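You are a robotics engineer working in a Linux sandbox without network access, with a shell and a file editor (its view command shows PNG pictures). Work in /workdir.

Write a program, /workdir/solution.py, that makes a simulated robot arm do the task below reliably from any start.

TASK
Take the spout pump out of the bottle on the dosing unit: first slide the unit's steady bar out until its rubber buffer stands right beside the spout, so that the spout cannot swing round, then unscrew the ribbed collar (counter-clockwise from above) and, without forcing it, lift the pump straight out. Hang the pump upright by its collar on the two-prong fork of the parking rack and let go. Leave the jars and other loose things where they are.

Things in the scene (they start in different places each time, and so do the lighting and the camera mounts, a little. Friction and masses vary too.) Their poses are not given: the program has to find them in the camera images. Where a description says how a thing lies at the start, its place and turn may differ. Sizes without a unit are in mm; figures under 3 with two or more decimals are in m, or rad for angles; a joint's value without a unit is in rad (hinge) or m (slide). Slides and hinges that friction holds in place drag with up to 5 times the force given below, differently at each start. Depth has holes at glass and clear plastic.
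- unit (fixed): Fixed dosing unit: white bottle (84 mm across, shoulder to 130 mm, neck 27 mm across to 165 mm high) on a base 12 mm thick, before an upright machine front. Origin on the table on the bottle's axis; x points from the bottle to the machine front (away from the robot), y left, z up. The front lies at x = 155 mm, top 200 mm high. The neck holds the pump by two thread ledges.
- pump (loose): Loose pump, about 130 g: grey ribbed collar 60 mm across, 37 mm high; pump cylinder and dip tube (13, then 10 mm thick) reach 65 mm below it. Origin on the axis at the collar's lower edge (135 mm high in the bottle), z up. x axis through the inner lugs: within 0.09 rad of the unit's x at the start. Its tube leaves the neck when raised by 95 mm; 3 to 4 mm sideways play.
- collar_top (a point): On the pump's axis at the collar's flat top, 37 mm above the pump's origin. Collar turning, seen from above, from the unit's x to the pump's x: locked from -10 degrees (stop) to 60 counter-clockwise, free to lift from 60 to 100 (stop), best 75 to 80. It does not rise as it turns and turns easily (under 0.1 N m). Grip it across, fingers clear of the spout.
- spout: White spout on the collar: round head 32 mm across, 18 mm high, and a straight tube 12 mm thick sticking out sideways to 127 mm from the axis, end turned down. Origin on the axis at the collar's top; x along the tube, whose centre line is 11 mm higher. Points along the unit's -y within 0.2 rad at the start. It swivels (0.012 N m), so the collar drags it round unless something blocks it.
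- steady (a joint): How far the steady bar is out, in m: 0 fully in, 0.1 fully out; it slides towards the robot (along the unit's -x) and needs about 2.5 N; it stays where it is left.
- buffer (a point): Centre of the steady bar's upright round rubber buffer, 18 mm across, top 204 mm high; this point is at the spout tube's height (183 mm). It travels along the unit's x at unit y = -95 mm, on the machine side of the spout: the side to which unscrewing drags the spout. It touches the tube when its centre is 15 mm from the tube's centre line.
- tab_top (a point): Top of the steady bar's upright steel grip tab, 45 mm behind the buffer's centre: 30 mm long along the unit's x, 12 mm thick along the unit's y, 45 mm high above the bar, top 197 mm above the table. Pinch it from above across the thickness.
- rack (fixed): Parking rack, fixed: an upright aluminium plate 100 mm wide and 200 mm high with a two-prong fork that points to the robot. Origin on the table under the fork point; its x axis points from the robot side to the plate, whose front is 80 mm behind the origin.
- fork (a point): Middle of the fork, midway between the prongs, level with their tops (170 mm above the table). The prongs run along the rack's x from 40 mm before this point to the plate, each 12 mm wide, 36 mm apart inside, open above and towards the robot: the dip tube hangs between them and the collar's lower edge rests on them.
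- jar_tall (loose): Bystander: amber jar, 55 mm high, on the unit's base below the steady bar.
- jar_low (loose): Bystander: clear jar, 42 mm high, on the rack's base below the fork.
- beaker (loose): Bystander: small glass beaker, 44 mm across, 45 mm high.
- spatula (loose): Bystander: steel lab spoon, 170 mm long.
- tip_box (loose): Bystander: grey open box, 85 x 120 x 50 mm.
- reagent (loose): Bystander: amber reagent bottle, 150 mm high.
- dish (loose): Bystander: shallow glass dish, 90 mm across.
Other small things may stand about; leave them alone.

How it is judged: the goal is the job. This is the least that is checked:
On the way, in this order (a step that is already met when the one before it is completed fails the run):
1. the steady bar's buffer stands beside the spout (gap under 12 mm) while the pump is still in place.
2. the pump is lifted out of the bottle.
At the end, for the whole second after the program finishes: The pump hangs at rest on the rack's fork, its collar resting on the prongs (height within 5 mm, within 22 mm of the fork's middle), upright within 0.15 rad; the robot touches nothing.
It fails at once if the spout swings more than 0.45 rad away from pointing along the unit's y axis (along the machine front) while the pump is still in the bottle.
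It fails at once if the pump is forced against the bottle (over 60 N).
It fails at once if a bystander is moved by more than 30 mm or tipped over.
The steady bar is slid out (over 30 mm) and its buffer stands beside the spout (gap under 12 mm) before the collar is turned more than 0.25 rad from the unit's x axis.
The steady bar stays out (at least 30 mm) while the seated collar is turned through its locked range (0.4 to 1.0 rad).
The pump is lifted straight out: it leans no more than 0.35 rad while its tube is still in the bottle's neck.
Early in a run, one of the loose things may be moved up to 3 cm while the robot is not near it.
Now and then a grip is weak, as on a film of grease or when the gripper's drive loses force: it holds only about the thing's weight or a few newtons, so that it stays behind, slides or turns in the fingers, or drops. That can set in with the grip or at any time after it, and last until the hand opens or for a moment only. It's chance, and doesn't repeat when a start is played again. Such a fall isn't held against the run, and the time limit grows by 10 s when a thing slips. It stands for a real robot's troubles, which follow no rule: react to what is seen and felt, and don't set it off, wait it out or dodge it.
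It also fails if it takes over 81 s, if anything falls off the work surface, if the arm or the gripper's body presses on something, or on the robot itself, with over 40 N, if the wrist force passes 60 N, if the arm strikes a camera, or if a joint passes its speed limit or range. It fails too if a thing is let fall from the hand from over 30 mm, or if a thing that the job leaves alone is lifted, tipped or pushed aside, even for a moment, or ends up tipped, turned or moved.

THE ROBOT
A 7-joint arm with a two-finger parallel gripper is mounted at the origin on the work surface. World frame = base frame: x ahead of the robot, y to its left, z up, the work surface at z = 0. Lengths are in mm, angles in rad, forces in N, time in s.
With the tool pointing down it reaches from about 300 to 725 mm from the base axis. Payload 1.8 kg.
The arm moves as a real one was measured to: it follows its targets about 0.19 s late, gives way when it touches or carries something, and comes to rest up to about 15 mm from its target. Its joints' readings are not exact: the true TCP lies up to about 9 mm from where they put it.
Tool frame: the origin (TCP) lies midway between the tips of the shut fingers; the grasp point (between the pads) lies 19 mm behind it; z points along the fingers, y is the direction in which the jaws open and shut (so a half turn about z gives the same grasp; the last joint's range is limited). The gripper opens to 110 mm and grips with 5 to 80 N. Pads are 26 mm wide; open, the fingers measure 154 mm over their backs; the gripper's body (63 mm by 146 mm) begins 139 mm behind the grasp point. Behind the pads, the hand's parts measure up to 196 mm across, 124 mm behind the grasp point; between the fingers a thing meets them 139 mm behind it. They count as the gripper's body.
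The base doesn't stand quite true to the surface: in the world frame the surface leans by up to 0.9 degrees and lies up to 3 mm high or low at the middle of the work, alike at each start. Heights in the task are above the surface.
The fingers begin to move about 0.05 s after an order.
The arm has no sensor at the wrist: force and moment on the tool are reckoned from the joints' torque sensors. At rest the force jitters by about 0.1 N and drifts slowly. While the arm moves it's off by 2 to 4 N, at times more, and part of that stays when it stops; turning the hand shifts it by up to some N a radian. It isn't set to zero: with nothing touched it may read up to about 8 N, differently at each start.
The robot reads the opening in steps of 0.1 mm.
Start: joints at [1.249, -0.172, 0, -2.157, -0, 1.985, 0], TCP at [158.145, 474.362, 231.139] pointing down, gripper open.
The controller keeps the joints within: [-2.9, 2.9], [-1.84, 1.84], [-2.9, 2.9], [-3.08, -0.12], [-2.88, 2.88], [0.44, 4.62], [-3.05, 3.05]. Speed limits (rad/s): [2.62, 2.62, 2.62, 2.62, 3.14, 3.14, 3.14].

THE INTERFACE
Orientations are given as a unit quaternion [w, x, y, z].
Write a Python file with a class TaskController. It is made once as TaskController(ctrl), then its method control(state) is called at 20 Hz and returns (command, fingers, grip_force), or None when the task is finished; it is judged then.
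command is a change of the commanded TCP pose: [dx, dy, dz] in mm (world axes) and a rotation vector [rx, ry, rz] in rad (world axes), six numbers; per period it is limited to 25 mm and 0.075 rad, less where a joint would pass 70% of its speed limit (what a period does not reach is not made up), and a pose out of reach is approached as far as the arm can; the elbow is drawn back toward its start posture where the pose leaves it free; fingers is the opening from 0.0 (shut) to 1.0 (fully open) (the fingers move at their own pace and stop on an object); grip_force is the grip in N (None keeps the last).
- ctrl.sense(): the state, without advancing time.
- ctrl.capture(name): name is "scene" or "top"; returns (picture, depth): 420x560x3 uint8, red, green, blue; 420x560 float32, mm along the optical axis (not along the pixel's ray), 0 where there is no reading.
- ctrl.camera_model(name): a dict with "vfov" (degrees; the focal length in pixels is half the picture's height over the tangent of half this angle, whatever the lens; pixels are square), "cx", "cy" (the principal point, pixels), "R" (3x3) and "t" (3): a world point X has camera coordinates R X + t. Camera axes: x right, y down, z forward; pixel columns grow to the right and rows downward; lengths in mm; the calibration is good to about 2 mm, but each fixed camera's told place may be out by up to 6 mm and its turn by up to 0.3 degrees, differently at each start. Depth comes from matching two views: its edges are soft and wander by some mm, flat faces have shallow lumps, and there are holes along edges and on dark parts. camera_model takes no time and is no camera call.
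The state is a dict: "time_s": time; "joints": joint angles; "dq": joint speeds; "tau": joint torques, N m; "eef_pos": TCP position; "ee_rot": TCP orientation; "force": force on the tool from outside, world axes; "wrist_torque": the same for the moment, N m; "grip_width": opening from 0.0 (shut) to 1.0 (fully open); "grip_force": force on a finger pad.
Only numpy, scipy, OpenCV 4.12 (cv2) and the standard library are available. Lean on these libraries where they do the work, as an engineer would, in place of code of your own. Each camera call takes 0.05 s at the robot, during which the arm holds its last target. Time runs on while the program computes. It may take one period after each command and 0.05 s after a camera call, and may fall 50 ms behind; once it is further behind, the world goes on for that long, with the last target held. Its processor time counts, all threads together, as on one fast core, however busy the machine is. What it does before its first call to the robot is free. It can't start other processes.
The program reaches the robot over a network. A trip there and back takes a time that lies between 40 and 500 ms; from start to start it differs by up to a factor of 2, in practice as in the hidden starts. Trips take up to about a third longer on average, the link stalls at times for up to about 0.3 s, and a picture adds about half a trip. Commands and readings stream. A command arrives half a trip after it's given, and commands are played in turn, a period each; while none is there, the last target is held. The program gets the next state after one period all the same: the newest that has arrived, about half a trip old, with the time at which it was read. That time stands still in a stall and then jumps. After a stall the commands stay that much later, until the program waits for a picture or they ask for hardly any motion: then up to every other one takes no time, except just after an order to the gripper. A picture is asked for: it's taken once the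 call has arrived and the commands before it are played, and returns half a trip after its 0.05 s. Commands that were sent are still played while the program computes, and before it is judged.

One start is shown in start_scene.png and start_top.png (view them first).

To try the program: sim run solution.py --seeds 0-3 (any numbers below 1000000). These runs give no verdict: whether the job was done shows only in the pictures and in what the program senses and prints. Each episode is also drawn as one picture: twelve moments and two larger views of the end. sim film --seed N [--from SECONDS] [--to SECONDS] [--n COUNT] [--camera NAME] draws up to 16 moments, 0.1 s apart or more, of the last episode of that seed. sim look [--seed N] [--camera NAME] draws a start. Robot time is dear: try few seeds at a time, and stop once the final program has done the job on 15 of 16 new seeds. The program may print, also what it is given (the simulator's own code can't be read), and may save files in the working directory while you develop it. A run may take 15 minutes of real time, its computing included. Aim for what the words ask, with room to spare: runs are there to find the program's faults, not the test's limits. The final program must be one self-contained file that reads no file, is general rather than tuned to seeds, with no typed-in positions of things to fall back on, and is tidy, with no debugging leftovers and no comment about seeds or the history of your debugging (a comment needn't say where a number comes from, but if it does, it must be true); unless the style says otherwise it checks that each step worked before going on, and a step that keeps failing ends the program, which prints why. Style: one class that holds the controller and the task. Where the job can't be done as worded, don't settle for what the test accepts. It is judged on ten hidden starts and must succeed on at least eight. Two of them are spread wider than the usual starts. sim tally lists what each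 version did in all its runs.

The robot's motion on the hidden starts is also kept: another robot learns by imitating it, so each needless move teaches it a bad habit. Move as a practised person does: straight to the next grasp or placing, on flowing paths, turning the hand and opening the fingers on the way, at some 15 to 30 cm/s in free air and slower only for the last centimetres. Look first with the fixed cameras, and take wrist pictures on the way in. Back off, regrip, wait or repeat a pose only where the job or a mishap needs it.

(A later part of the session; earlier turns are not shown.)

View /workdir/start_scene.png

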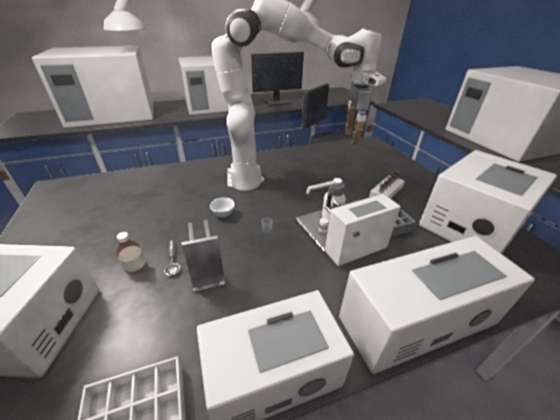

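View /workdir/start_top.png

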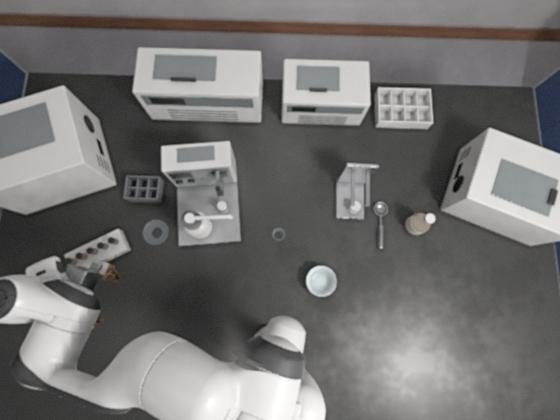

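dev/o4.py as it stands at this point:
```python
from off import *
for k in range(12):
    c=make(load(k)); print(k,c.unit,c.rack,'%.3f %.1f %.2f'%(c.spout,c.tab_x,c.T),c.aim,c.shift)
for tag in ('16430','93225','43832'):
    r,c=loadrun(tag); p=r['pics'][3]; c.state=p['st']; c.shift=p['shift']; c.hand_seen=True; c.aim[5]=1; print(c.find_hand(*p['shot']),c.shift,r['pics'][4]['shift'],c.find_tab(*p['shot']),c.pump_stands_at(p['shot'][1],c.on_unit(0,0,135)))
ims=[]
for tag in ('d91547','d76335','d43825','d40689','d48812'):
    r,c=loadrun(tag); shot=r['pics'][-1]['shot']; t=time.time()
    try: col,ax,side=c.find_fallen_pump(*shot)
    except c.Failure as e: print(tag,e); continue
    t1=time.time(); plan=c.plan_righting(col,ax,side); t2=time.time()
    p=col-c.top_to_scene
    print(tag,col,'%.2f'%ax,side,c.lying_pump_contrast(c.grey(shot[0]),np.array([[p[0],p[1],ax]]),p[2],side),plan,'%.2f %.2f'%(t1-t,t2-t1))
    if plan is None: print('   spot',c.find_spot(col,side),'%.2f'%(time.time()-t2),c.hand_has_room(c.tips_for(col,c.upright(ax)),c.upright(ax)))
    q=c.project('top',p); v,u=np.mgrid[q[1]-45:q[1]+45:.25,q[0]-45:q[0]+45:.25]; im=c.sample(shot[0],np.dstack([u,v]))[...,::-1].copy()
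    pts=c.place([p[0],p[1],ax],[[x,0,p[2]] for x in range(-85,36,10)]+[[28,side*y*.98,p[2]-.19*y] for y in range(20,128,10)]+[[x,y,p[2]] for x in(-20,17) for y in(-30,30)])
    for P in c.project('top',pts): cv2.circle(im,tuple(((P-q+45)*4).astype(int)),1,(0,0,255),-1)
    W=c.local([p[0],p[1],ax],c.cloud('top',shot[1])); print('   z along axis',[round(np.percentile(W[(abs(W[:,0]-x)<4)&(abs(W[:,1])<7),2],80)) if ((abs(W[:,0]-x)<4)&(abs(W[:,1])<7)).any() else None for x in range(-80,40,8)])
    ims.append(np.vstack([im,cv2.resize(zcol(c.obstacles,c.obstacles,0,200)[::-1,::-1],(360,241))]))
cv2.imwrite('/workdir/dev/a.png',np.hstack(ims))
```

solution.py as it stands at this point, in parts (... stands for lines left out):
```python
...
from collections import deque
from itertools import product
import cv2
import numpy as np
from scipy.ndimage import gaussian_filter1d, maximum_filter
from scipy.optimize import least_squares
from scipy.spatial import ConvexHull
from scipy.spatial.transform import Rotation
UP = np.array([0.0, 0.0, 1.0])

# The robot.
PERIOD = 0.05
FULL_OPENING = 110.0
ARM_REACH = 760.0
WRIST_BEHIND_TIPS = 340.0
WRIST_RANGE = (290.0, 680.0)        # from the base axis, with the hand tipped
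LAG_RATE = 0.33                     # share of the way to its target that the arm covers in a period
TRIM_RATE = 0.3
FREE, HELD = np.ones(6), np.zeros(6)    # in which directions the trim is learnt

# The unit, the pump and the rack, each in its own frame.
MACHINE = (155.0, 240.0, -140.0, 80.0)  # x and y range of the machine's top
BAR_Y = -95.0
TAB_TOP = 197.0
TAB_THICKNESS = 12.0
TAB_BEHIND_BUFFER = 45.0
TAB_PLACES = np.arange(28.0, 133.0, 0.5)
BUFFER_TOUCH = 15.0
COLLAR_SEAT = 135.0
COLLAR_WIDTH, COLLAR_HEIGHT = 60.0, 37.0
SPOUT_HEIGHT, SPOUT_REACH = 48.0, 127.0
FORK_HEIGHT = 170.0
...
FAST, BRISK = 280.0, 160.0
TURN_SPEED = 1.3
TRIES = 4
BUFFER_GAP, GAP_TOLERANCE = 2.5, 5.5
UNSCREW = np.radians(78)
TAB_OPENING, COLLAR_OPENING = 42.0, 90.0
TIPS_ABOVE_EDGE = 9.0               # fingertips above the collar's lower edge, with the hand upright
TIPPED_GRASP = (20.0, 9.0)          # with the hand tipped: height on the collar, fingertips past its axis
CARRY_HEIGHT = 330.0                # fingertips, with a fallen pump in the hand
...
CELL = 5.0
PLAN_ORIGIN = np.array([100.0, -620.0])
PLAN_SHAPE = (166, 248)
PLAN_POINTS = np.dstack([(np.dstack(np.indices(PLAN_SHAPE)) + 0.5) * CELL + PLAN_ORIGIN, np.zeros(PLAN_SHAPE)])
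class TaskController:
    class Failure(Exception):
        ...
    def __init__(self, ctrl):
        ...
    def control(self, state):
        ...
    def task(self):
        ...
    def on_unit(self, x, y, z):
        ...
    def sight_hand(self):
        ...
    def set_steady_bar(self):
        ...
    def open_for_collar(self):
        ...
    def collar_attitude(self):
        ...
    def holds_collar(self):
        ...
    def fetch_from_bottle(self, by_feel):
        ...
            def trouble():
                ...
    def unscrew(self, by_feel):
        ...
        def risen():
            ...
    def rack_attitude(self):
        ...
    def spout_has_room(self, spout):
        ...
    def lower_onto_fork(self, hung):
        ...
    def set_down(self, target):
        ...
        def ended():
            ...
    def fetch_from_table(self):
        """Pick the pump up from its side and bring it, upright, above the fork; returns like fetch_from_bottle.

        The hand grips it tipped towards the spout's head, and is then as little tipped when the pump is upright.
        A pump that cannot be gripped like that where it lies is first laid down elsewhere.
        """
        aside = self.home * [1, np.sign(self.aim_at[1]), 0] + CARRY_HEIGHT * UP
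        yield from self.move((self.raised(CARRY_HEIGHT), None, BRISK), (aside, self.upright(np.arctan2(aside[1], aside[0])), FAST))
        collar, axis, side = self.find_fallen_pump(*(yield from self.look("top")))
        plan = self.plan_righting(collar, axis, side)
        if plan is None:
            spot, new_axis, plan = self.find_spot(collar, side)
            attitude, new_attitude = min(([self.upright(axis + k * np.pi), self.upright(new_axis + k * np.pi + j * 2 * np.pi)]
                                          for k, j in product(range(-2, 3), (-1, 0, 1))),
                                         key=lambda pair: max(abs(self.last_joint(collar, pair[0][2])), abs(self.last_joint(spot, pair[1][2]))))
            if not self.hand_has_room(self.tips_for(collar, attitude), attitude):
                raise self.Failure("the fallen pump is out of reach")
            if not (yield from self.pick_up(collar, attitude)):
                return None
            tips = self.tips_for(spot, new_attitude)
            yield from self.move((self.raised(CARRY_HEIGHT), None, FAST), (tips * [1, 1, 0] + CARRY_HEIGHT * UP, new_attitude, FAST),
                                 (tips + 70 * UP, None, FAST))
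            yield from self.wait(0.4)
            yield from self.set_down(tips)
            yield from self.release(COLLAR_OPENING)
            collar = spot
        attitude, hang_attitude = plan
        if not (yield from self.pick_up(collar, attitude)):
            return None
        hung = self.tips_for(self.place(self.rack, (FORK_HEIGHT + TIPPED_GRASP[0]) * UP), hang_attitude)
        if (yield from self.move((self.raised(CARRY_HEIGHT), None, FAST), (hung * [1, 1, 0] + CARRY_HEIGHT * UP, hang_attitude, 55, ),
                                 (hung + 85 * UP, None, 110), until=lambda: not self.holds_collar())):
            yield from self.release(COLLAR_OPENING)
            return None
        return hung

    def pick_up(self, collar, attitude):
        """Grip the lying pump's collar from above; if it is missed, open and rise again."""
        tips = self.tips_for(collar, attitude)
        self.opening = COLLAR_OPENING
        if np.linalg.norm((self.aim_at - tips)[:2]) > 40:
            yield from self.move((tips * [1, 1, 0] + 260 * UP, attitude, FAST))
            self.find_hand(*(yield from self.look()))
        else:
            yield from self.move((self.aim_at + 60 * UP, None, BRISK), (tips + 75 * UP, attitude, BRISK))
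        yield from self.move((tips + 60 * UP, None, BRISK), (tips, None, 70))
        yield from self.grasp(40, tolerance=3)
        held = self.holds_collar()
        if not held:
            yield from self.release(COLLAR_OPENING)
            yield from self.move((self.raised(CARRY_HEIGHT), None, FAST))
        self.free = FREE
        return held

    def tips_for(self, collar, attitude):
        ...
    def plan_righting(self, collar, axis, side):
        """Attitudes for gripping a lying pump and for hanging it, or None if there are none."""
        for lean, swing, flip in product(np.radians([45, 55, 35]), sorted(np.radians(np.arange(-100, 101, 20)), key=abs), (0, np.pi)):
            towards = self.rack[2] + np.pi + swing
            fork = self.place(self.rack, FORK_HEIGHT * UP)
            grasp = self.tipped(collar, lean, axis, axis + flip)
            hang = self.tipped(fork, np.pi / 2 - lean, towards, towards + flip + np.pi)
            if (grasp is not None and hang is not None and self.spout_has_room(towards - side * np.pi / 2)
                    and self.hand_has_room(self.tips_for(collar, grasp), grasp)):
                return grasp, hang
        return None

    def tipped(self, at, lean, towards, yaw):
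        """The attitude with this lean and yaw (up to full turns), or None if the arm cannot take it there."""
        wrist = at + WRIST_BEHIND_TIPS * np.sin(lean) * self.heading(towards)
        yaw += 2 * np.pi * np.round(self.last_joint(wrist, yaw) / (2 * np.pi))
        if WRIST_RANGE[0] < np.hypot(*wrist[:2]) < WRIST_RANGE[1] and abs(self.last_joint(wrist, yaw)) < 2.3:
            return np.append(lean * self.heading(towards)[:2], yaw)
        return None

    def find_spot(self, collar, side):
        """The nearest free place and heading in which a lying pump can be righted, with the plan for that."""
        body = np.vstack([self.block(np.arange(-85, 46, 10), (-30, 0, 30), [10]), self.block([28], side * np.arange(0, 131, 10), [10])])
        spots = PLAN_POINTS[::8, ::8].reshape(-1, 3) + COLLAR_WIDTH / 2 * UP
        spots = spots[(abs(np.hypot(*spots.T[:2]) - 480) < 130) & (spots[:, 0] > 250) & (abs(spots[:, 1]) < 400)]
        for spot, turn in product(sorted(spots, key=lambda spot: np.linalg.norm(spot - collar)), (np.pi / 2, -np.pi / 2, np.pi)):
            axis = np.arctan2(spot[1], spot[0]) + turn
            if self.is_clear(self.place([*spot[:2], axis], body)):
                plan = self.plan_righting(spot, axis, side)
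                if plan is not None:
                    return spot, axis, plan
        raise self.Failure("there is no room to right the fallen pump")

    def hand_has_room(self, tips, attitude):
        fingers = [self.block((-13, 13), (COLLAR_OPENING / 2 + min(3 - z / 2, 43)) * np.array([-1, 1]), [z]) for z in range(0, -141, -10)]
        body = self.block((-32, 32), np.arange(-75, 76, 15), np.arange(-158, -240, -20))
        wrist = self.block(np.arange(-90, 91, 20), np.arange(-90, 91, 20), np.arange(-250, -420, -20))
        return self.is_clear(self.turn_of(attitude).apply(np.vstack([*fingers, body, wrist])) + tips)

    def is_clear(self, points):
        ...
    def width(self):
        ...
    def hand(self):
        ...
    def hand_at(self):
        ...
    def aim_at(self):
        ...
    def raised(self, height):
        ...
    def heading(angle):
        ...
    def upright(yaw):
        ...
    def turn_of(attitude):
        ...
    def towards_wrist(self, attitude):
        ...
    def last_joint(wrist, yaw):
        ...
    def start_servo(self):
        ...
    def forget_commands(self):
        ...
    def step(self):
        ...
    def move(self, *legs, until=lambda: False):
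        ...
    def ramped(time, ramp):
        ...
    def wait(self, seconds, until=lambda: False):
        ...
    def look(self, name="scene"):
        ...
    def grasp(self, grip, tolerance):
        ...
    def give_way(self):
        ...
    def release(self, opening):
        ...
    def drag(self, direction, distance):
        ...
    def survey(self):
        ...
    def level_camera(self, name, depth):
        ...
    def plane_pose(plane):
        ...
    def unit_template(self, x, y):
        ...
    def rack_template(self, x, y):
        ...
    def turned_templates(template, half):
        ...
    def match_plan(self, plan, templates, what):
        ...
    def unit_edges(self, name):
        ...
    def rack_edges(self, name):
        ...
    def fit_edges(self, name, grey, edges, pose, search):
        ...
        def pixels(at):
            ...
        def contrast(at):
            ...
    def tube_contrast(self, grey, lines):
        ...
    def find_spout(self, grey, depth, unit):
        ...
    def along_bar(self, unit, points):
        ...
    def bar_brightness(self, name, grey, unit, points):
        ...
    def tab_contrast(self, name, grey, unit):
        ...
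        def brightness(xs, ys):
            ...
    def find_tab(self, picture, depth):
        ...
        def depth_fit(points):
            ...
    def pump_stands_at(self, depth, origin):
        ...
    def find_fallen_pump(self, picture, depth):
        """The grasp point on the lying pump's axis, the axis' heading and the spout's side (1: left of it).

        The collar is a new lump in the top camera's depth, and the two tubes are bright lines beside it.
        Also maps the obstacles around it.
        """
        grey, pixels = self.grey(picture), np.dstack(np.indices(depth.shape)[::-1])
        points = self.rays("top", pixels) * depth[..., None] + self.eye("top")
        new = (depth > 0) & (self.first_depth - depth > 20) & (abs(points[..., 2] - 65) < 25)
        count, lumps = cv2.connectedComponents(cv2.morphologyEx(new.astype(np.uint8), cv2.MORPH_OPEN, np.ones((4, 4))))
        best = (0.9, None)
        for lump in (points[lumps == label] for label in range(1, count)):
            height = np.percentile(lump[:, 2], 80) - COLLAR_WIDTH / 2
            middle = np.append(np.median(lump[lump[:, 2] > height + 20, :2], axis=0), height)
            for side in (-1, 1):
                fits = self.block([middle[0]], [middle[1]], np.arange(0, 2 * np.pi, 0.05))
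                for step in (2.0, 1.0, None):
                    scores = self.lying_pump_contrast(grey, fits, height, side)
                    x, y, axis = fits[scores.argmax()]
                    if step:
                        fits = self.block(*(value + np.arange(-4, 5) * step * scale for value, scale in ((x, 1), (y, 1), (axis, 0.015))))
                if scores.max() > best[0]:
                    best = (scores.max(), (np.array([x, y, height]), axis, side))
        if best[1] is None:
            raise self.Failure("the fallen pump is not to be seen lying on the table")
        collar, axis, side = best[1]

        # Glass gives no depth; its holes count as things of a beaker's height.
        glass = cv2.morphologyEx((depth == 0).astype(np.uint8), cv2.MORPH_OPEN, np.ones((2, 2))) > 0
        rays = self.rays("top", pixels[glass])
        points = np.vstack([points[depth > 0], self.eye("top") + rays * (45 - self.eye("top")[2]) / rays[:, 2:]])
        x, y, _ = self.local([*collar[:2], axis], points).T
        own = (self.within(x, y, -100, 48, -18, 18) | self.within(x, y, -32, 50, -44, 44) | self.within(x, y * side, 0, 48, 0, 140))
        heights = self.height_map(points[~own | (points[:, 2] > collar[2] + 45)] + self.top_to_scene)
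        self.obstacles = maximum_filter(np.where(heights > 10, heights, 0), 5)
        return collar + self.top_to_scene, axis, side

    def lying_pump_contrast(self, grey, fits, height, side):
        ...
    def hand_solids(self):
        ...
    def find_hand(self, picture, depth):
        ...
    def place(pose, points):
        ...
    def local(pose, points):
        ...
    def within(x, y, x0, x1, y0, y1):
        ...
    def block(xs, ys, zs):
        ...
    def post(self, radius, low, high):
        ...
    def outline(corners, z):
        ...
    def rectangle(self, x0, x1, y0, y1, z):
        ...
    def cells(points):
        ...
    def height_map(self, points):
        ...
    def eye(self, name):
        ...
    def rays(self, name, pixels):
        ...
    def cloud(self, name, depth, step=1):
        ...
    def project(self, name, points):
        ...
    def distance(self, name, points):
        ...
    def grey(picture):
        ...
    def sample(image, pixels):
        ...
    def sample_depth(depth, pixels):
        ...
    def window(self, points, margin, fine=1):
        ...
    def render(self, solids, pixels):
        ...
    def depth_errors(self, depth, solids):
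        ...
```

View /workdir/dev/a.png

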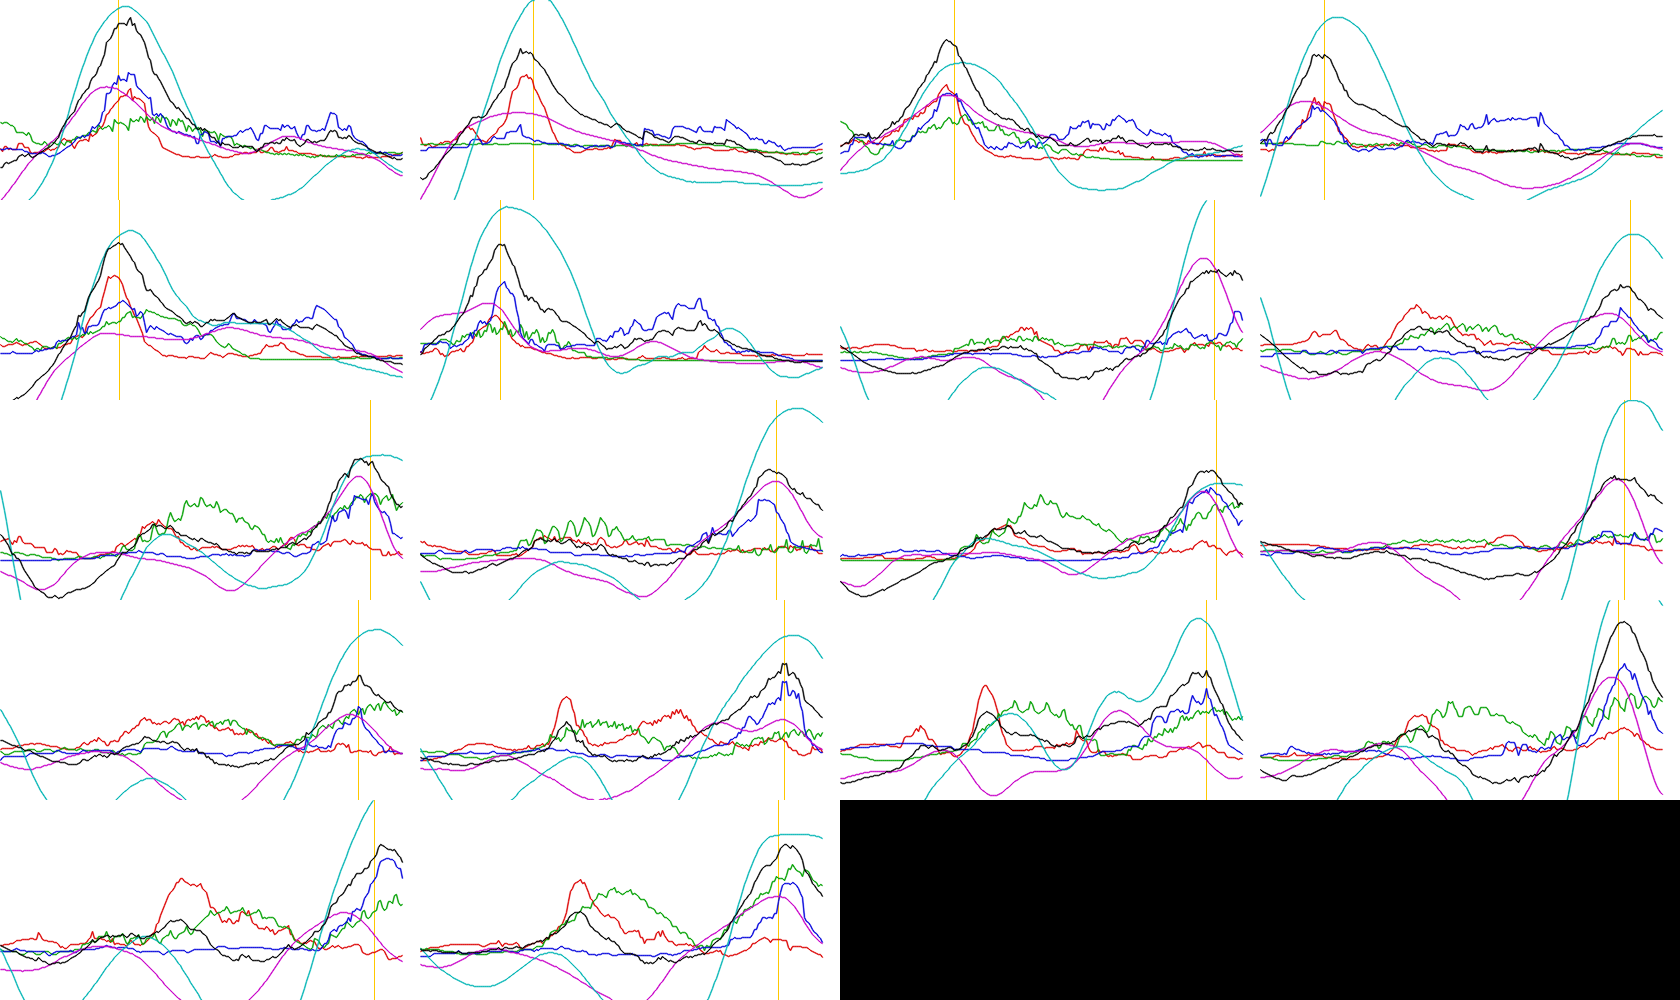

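```bash
cd /workdir; python3 - <<'E'
s=open('dev/o4.py').read()
s=s[:s.index("for k in range(12)")]+s[s.index("ims=[]"):]
s=s.replace("    if plan is None: print(","    try:\n      if plan is None: print(").replace("    q=c.project('top',p);","    except c.Failure as e: print(e)\n    q=c.project('top',p);")
open('dev/o5.py','w').write(s)
E
OMP_NUM_THREADS=1 OPENBLAS_NUM_THREADS=1 python3 dev/o5.py | tail -5
```

View /workdir/dev/a.png

```text
there is no room to right the fallen pump
   z along axis [29, 28, 28, 29, 27, 33, 34, 36, 50, 62, 65, 60, 56, 47, 38]
d48812 [ 589.27 -310.95   28.5 ] 1.48 1 [1.98] None 0.11 0.06
   spot (array([ 542.5, -257.5,   30. ]), np.float64(2.6984263515707747), (array([-0.71,  0.34, -0.44]), array([-0.69, -0.37, -2.65]))) 0.00 True
   z along axis [17, 23, 16, 18, 24, 31, 37, 47, 57, 60, 62, 63, 60, 50, 45]
```

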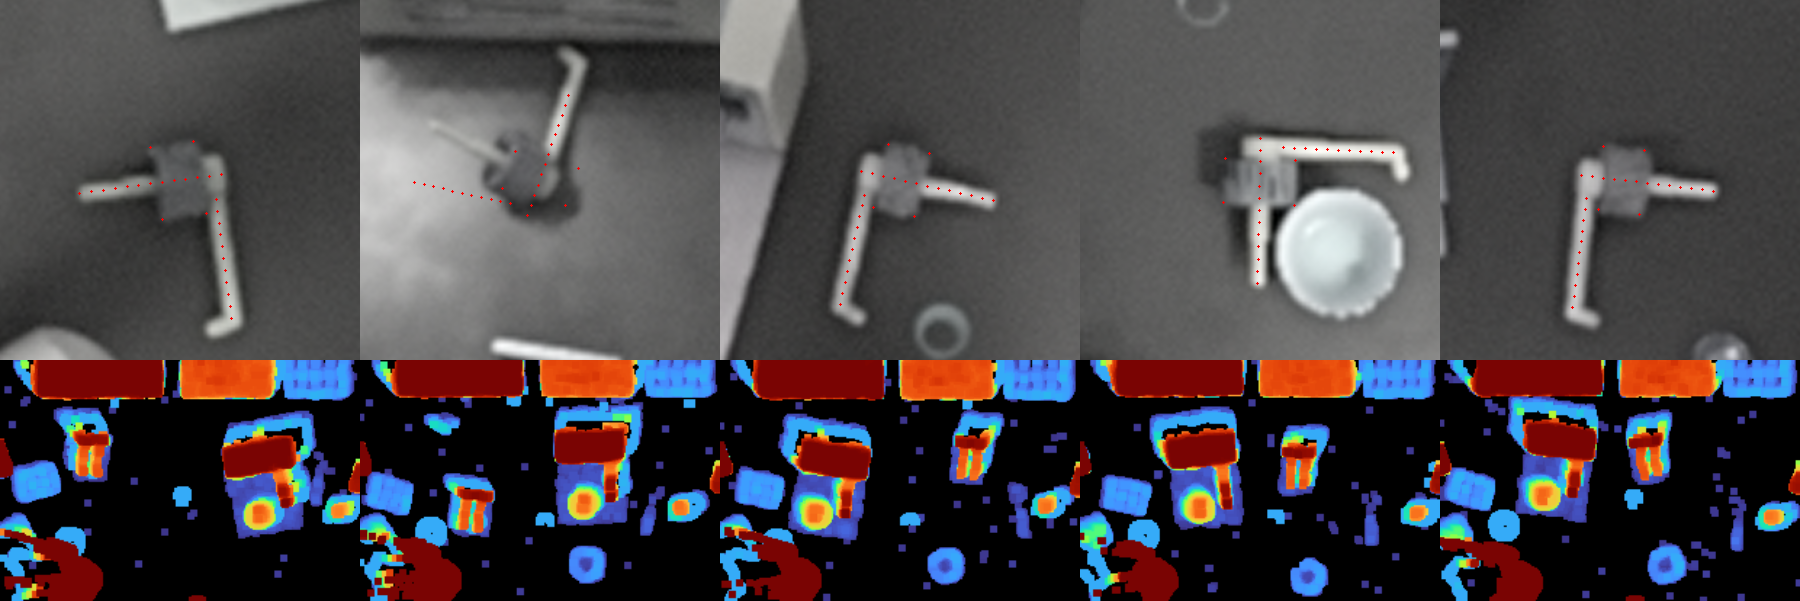

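```bash
cd /workdir; python3 - <<'E'
s=open('solution.py').read()
def rep(a,b):
    global s
    assert s.count(a)==1,a
    s=s.replace(a,b)
def cut(a,b,new):
    global s
    i=s.index(a); j=s.index(b,i); s=s[:i]+new+s[j:]
cut("        plan = self.plan_righting(collar, axis, side)\n        if plan is None:","    def pick_up(",'''        plan = self.plan_righting(collar, axis, side)
        if plan is None:
            attitude, spot, spot_attitude, plan = self.plan_laying_down(collar, axis, side)
            if not (yield from self.pick_up(collar, attitude)):
                return None
            tips = self.tips_for(spot, spot_attitude)
            if not (yield from self.carry(tips + 70 * UP, spot_attitude)):
                return None
            yield from self.set_down(tips)
            yield from self.release(COLLAR_OPENING)
            collar = spot
        attitude, hang_attitude = plan
        hung = self.tips_for(self.place(self.rack, (FORK_HEIGHT + TIPPED_GRASP[0]) * UP), hang_attitude)
        if (yield from self.pick_up(collar, attitude)) and (yield from self.carry(hung + 85 * UP, hang_attitude)):
            return hung
        return None

    def carry(self, target, attitude):
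        """Take the held pump up, over everything and down to the target; False, with the hand open, if it is lost."""
        lost = yield from self.move((self.raised(CARRY_HEIGHT), None, FAST), (np.append(target[:2], CARRY_HEIGHT), attitude, FAST),
                                    (target, None, BRISK), until=lambda: not self.holds_collar())
        yield from self.release(COLLAR_OPENING) if lost else self.wait(0.3)
        return not lost

''')
cut("    def find_spot(","    def hand_has_room(",'''    def plan_laying_down(self, collar, axis, side):
        """How to move a lying pump, with the hand upright, to the nearest free spot where it can be righted.

        Returns the attitude for the grasp, the spot, the attitude there, and the plan for righting it.
        """
        grasps = {flip: self.tipped(collar, 0.0, 0.0, axis + flip) for flip in (0, np.pi)}
        grasps = {flip: grasp for flip, grasp in grasps.items() if grasp is not None and self.hand_has_room(collar, grasp)}
        if not grasps:
            raise self.Failure("the hand cannot get at the fallen pump")
        footprint = np.vstack([self.block(np.arange(-95, 56, 10), np.arange(-60, 61, 20), [0]),
                               self.block((8, 28, 48), side * np.arange(60, 141, 10), [0])])
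        spots = PLAN_POINTS[::8, ::8].reshape(-1, 3) + COLLAR_WIDTH / 2 * UP
        spots = spots[(abs(np.hypot(*spots.T[:2]) - 480) < 140) & (spots[:, 0] > 150) & (abs(spots[:, 1]) < 420)]
        spots = spots[np.linalg.norm(spots - collar, axis=1).argsort()]
        for spot, turn, flip in product(spots, (np.pi / 2, -np.pi / 2, np.pi, 0.0), grasps):
            axis = np.arctan2(spot[1], spot[0]) + turn
            if self.is_clear(self.place([*spot[:2], axis], footprint)):
                attitude, plan = self.tipped(spot, 0.0, 0.0, axis + flip), self.plan_righting(spot, axis, side)
                if attitude is not None and plan is not None and self.hand_has_room(spot, attitude):
                    return grasps[flip], spot, attitude, plan
        raise self.Failure("there is no room to right the fallen pump")

''')
cut("        for lean, swing, flip in product(","    def tipped(",'''        fork = self.place(self.rack, FORK_HEIGHT * UP)
        for lean, flip in product(np.radians([45, 55, 35]), (0, np.pi)):
            grasp = self.tipped(collar, lean, axis, axis + flip)
            if grasp is None or not self.hand_has_room(collar, grasp):
                continue
            for towards in self.rack[2] + np.pi + np.radians(sorted(range(-100, 101, 20), key=abs)):
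                hang = self.tipped(fork, np.pi / 2 - lean, towards, towards + flip + np.pi)
                if hang is not None and self.spout_has_room(towards - side * np.pi / 2):
                    return grasp, hang
        return None

''')
rep('''    def hand_has_room(self, tips, attitude):
''','''    def hand_has_room(self, collar, attitude):
        """Whether the open hand can come down onto a lying pump's collar."""
''')
rep("wrist])) + tips)","wrist])) + self.tips_for(collar, attitude))")
rep("WRIST_RANGE = (290.0, 680.0)        # from the base axis, with the hand tipped","WRIST_RANGE = (290.0, 700.0)        # from the base axis")
rep("best = (0.9, None)","best = (1.35, None)")
rep('''        grey, pixels = self.grey(picture), np.dstack(np.indices(depth.shape)[::-1])
''','''        grey, depth, pixels = self.grey(picture), cv2.medianBlur(depth, 3), np.dstack(np.indices(depth.shape)[::-1])
''')
rep('''        heights = self.height_map(points[~own | (points[:, 2] > collar[2] + 45)] + self.top_to_scene)
''','''        arm = (points[:, 2] > CARRY_HEIGHT - 30) & (points[:, 0] < 350)
        heights = self.height_map(points[~arm & ~(own & (points[:, 2] < collar[2] + 45))] + self.top_to_scene)
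''')
rep("np.where(heights > 10, heights, 0)","np.where(heights > 9, heights, 0)")
rep('"the fallen pump is not to be seen lying on the table"','"the fallen pump is not to be seen lying flat"')
open('solution.py','w').write(s)
s=open('dev/o5.py').read()
s=s.replace("c.find_spot(col,side),'%.2f'%(time.time()-t2),c.hand_has_room(c.tips_for(col,c.upright(ax)),c.upright(ax))","c.plan_laying_down(col,ax,side),'%.2f'%(time.time()-t2)")
s=s.replace("    q=c.project('top',p);","""    n=[0,0,0]; rng=np.random.default_rng(0); T=[]
    while sum(n)<25:
        P=np.array([rng.uniform(300,650),rng.uniform(-350,350),30]); A=rng.uniform(0,6.28); sd=rng.choice([-1,1])
        if not c.is_clear(c.place([*P[:2],A],c.block((-80,-40,0,30),(-20,20),[10]))): continue
        t=time.time()
        if c.plan_righting(P,A,sd) is not None: n[0]+=1; continue
        try: c.plan_laying_down(P,A,sd); n[1]+=1
        except c.Failure as e: n[2]+=1; print('     ',e,P)
        T.append(time.time()-t)
    print('   coverage',n,max(T))
    q=c.project('top',p);""")
open('dev/o5.py','w').write(s)
E
OMP_NUM_THREADS=1 OPENBLAS_NUM_THREADS=1 python3 dev/o5.py | grep -v "z along"
```

```text
d91547 [ 197.04 -202.55   25.62] 4.80 -1 [1.96] (array([ 0.07, -0.78, -1.48]), array([-0.78,  0.03, -0.04])) 0.16 0.00
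      the hand cannot get at the fallen pump [505.14  37.86  30.  ]
      the hand cannot get at the fallen pump [493.41  65.75  30.  ]
   coverage [11, 12, 2] 0.03549075126647949
d76335 the fallen pump is not to be seen lying flat
d43825 [507.32  17.63  27.49] 1.44 1 [1.98] None 0.12 0.01
   spot (array([ 0.  ,  0.  , -1.71]), array([502.5,  22.5,  30. ]), array([0.  , 0.  , 0.04]), (array([-0.61, -0.03,  0.04]), array([-0.94, -0.21, -2.92]))) 0.03
      the hand cannot get at the fallen pump [555.32  30.54  30.  ]
      the hand cannot get at the fallen pump [325.29  -0.02  30.  ]
      the hand cannot get at the fallen pump [330.72 -73.44  30.  ]
   coverage [6, 16, 3] 0.14071321487426758
d40689 [ 237.78 -101.63   29.45] 6.27 -1 [2.] None 0.11 0.01
the hand cannot get at the fallen pump
      the hand cannot get at the fallen pump [408.58  -9.92  30.  ]
      the hand cannot get at the fallen pump [ 638.77 -339.71   30.  ]
      the hand cannot get at the fallen pump [602.03  45.09  30.  ]
      the hand cannot get at the fallen pump [ 641.44 -274.77   30.  ]
   coverage [6, 15, 4] 0.12667202949523926
d48812 [ 588.89 -310.69   28.08] 1.48 1 [1.98] None 0.12 0.01
   spot (array([ 0.  ,  0.  , -1.67]), array([ 502.5, -297.5,   30. ]), array([ 0.  ,  0.  , -0.53]), (array([-0.68,  0.4 , -0.53]), array([-0.69, -0.37, -2.65]))) 0.07
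      the hand cannot get at the fallen pump [555.32  30.54  30.  ]
      the hand cannot get at the fallen pump [ 323.34 -108.98   30.  ]
      the hand cannot get at the fallen pump [378.86 -96.38  30.  ]
   coverage [12, 10, 3] 0.06927871704101562
```

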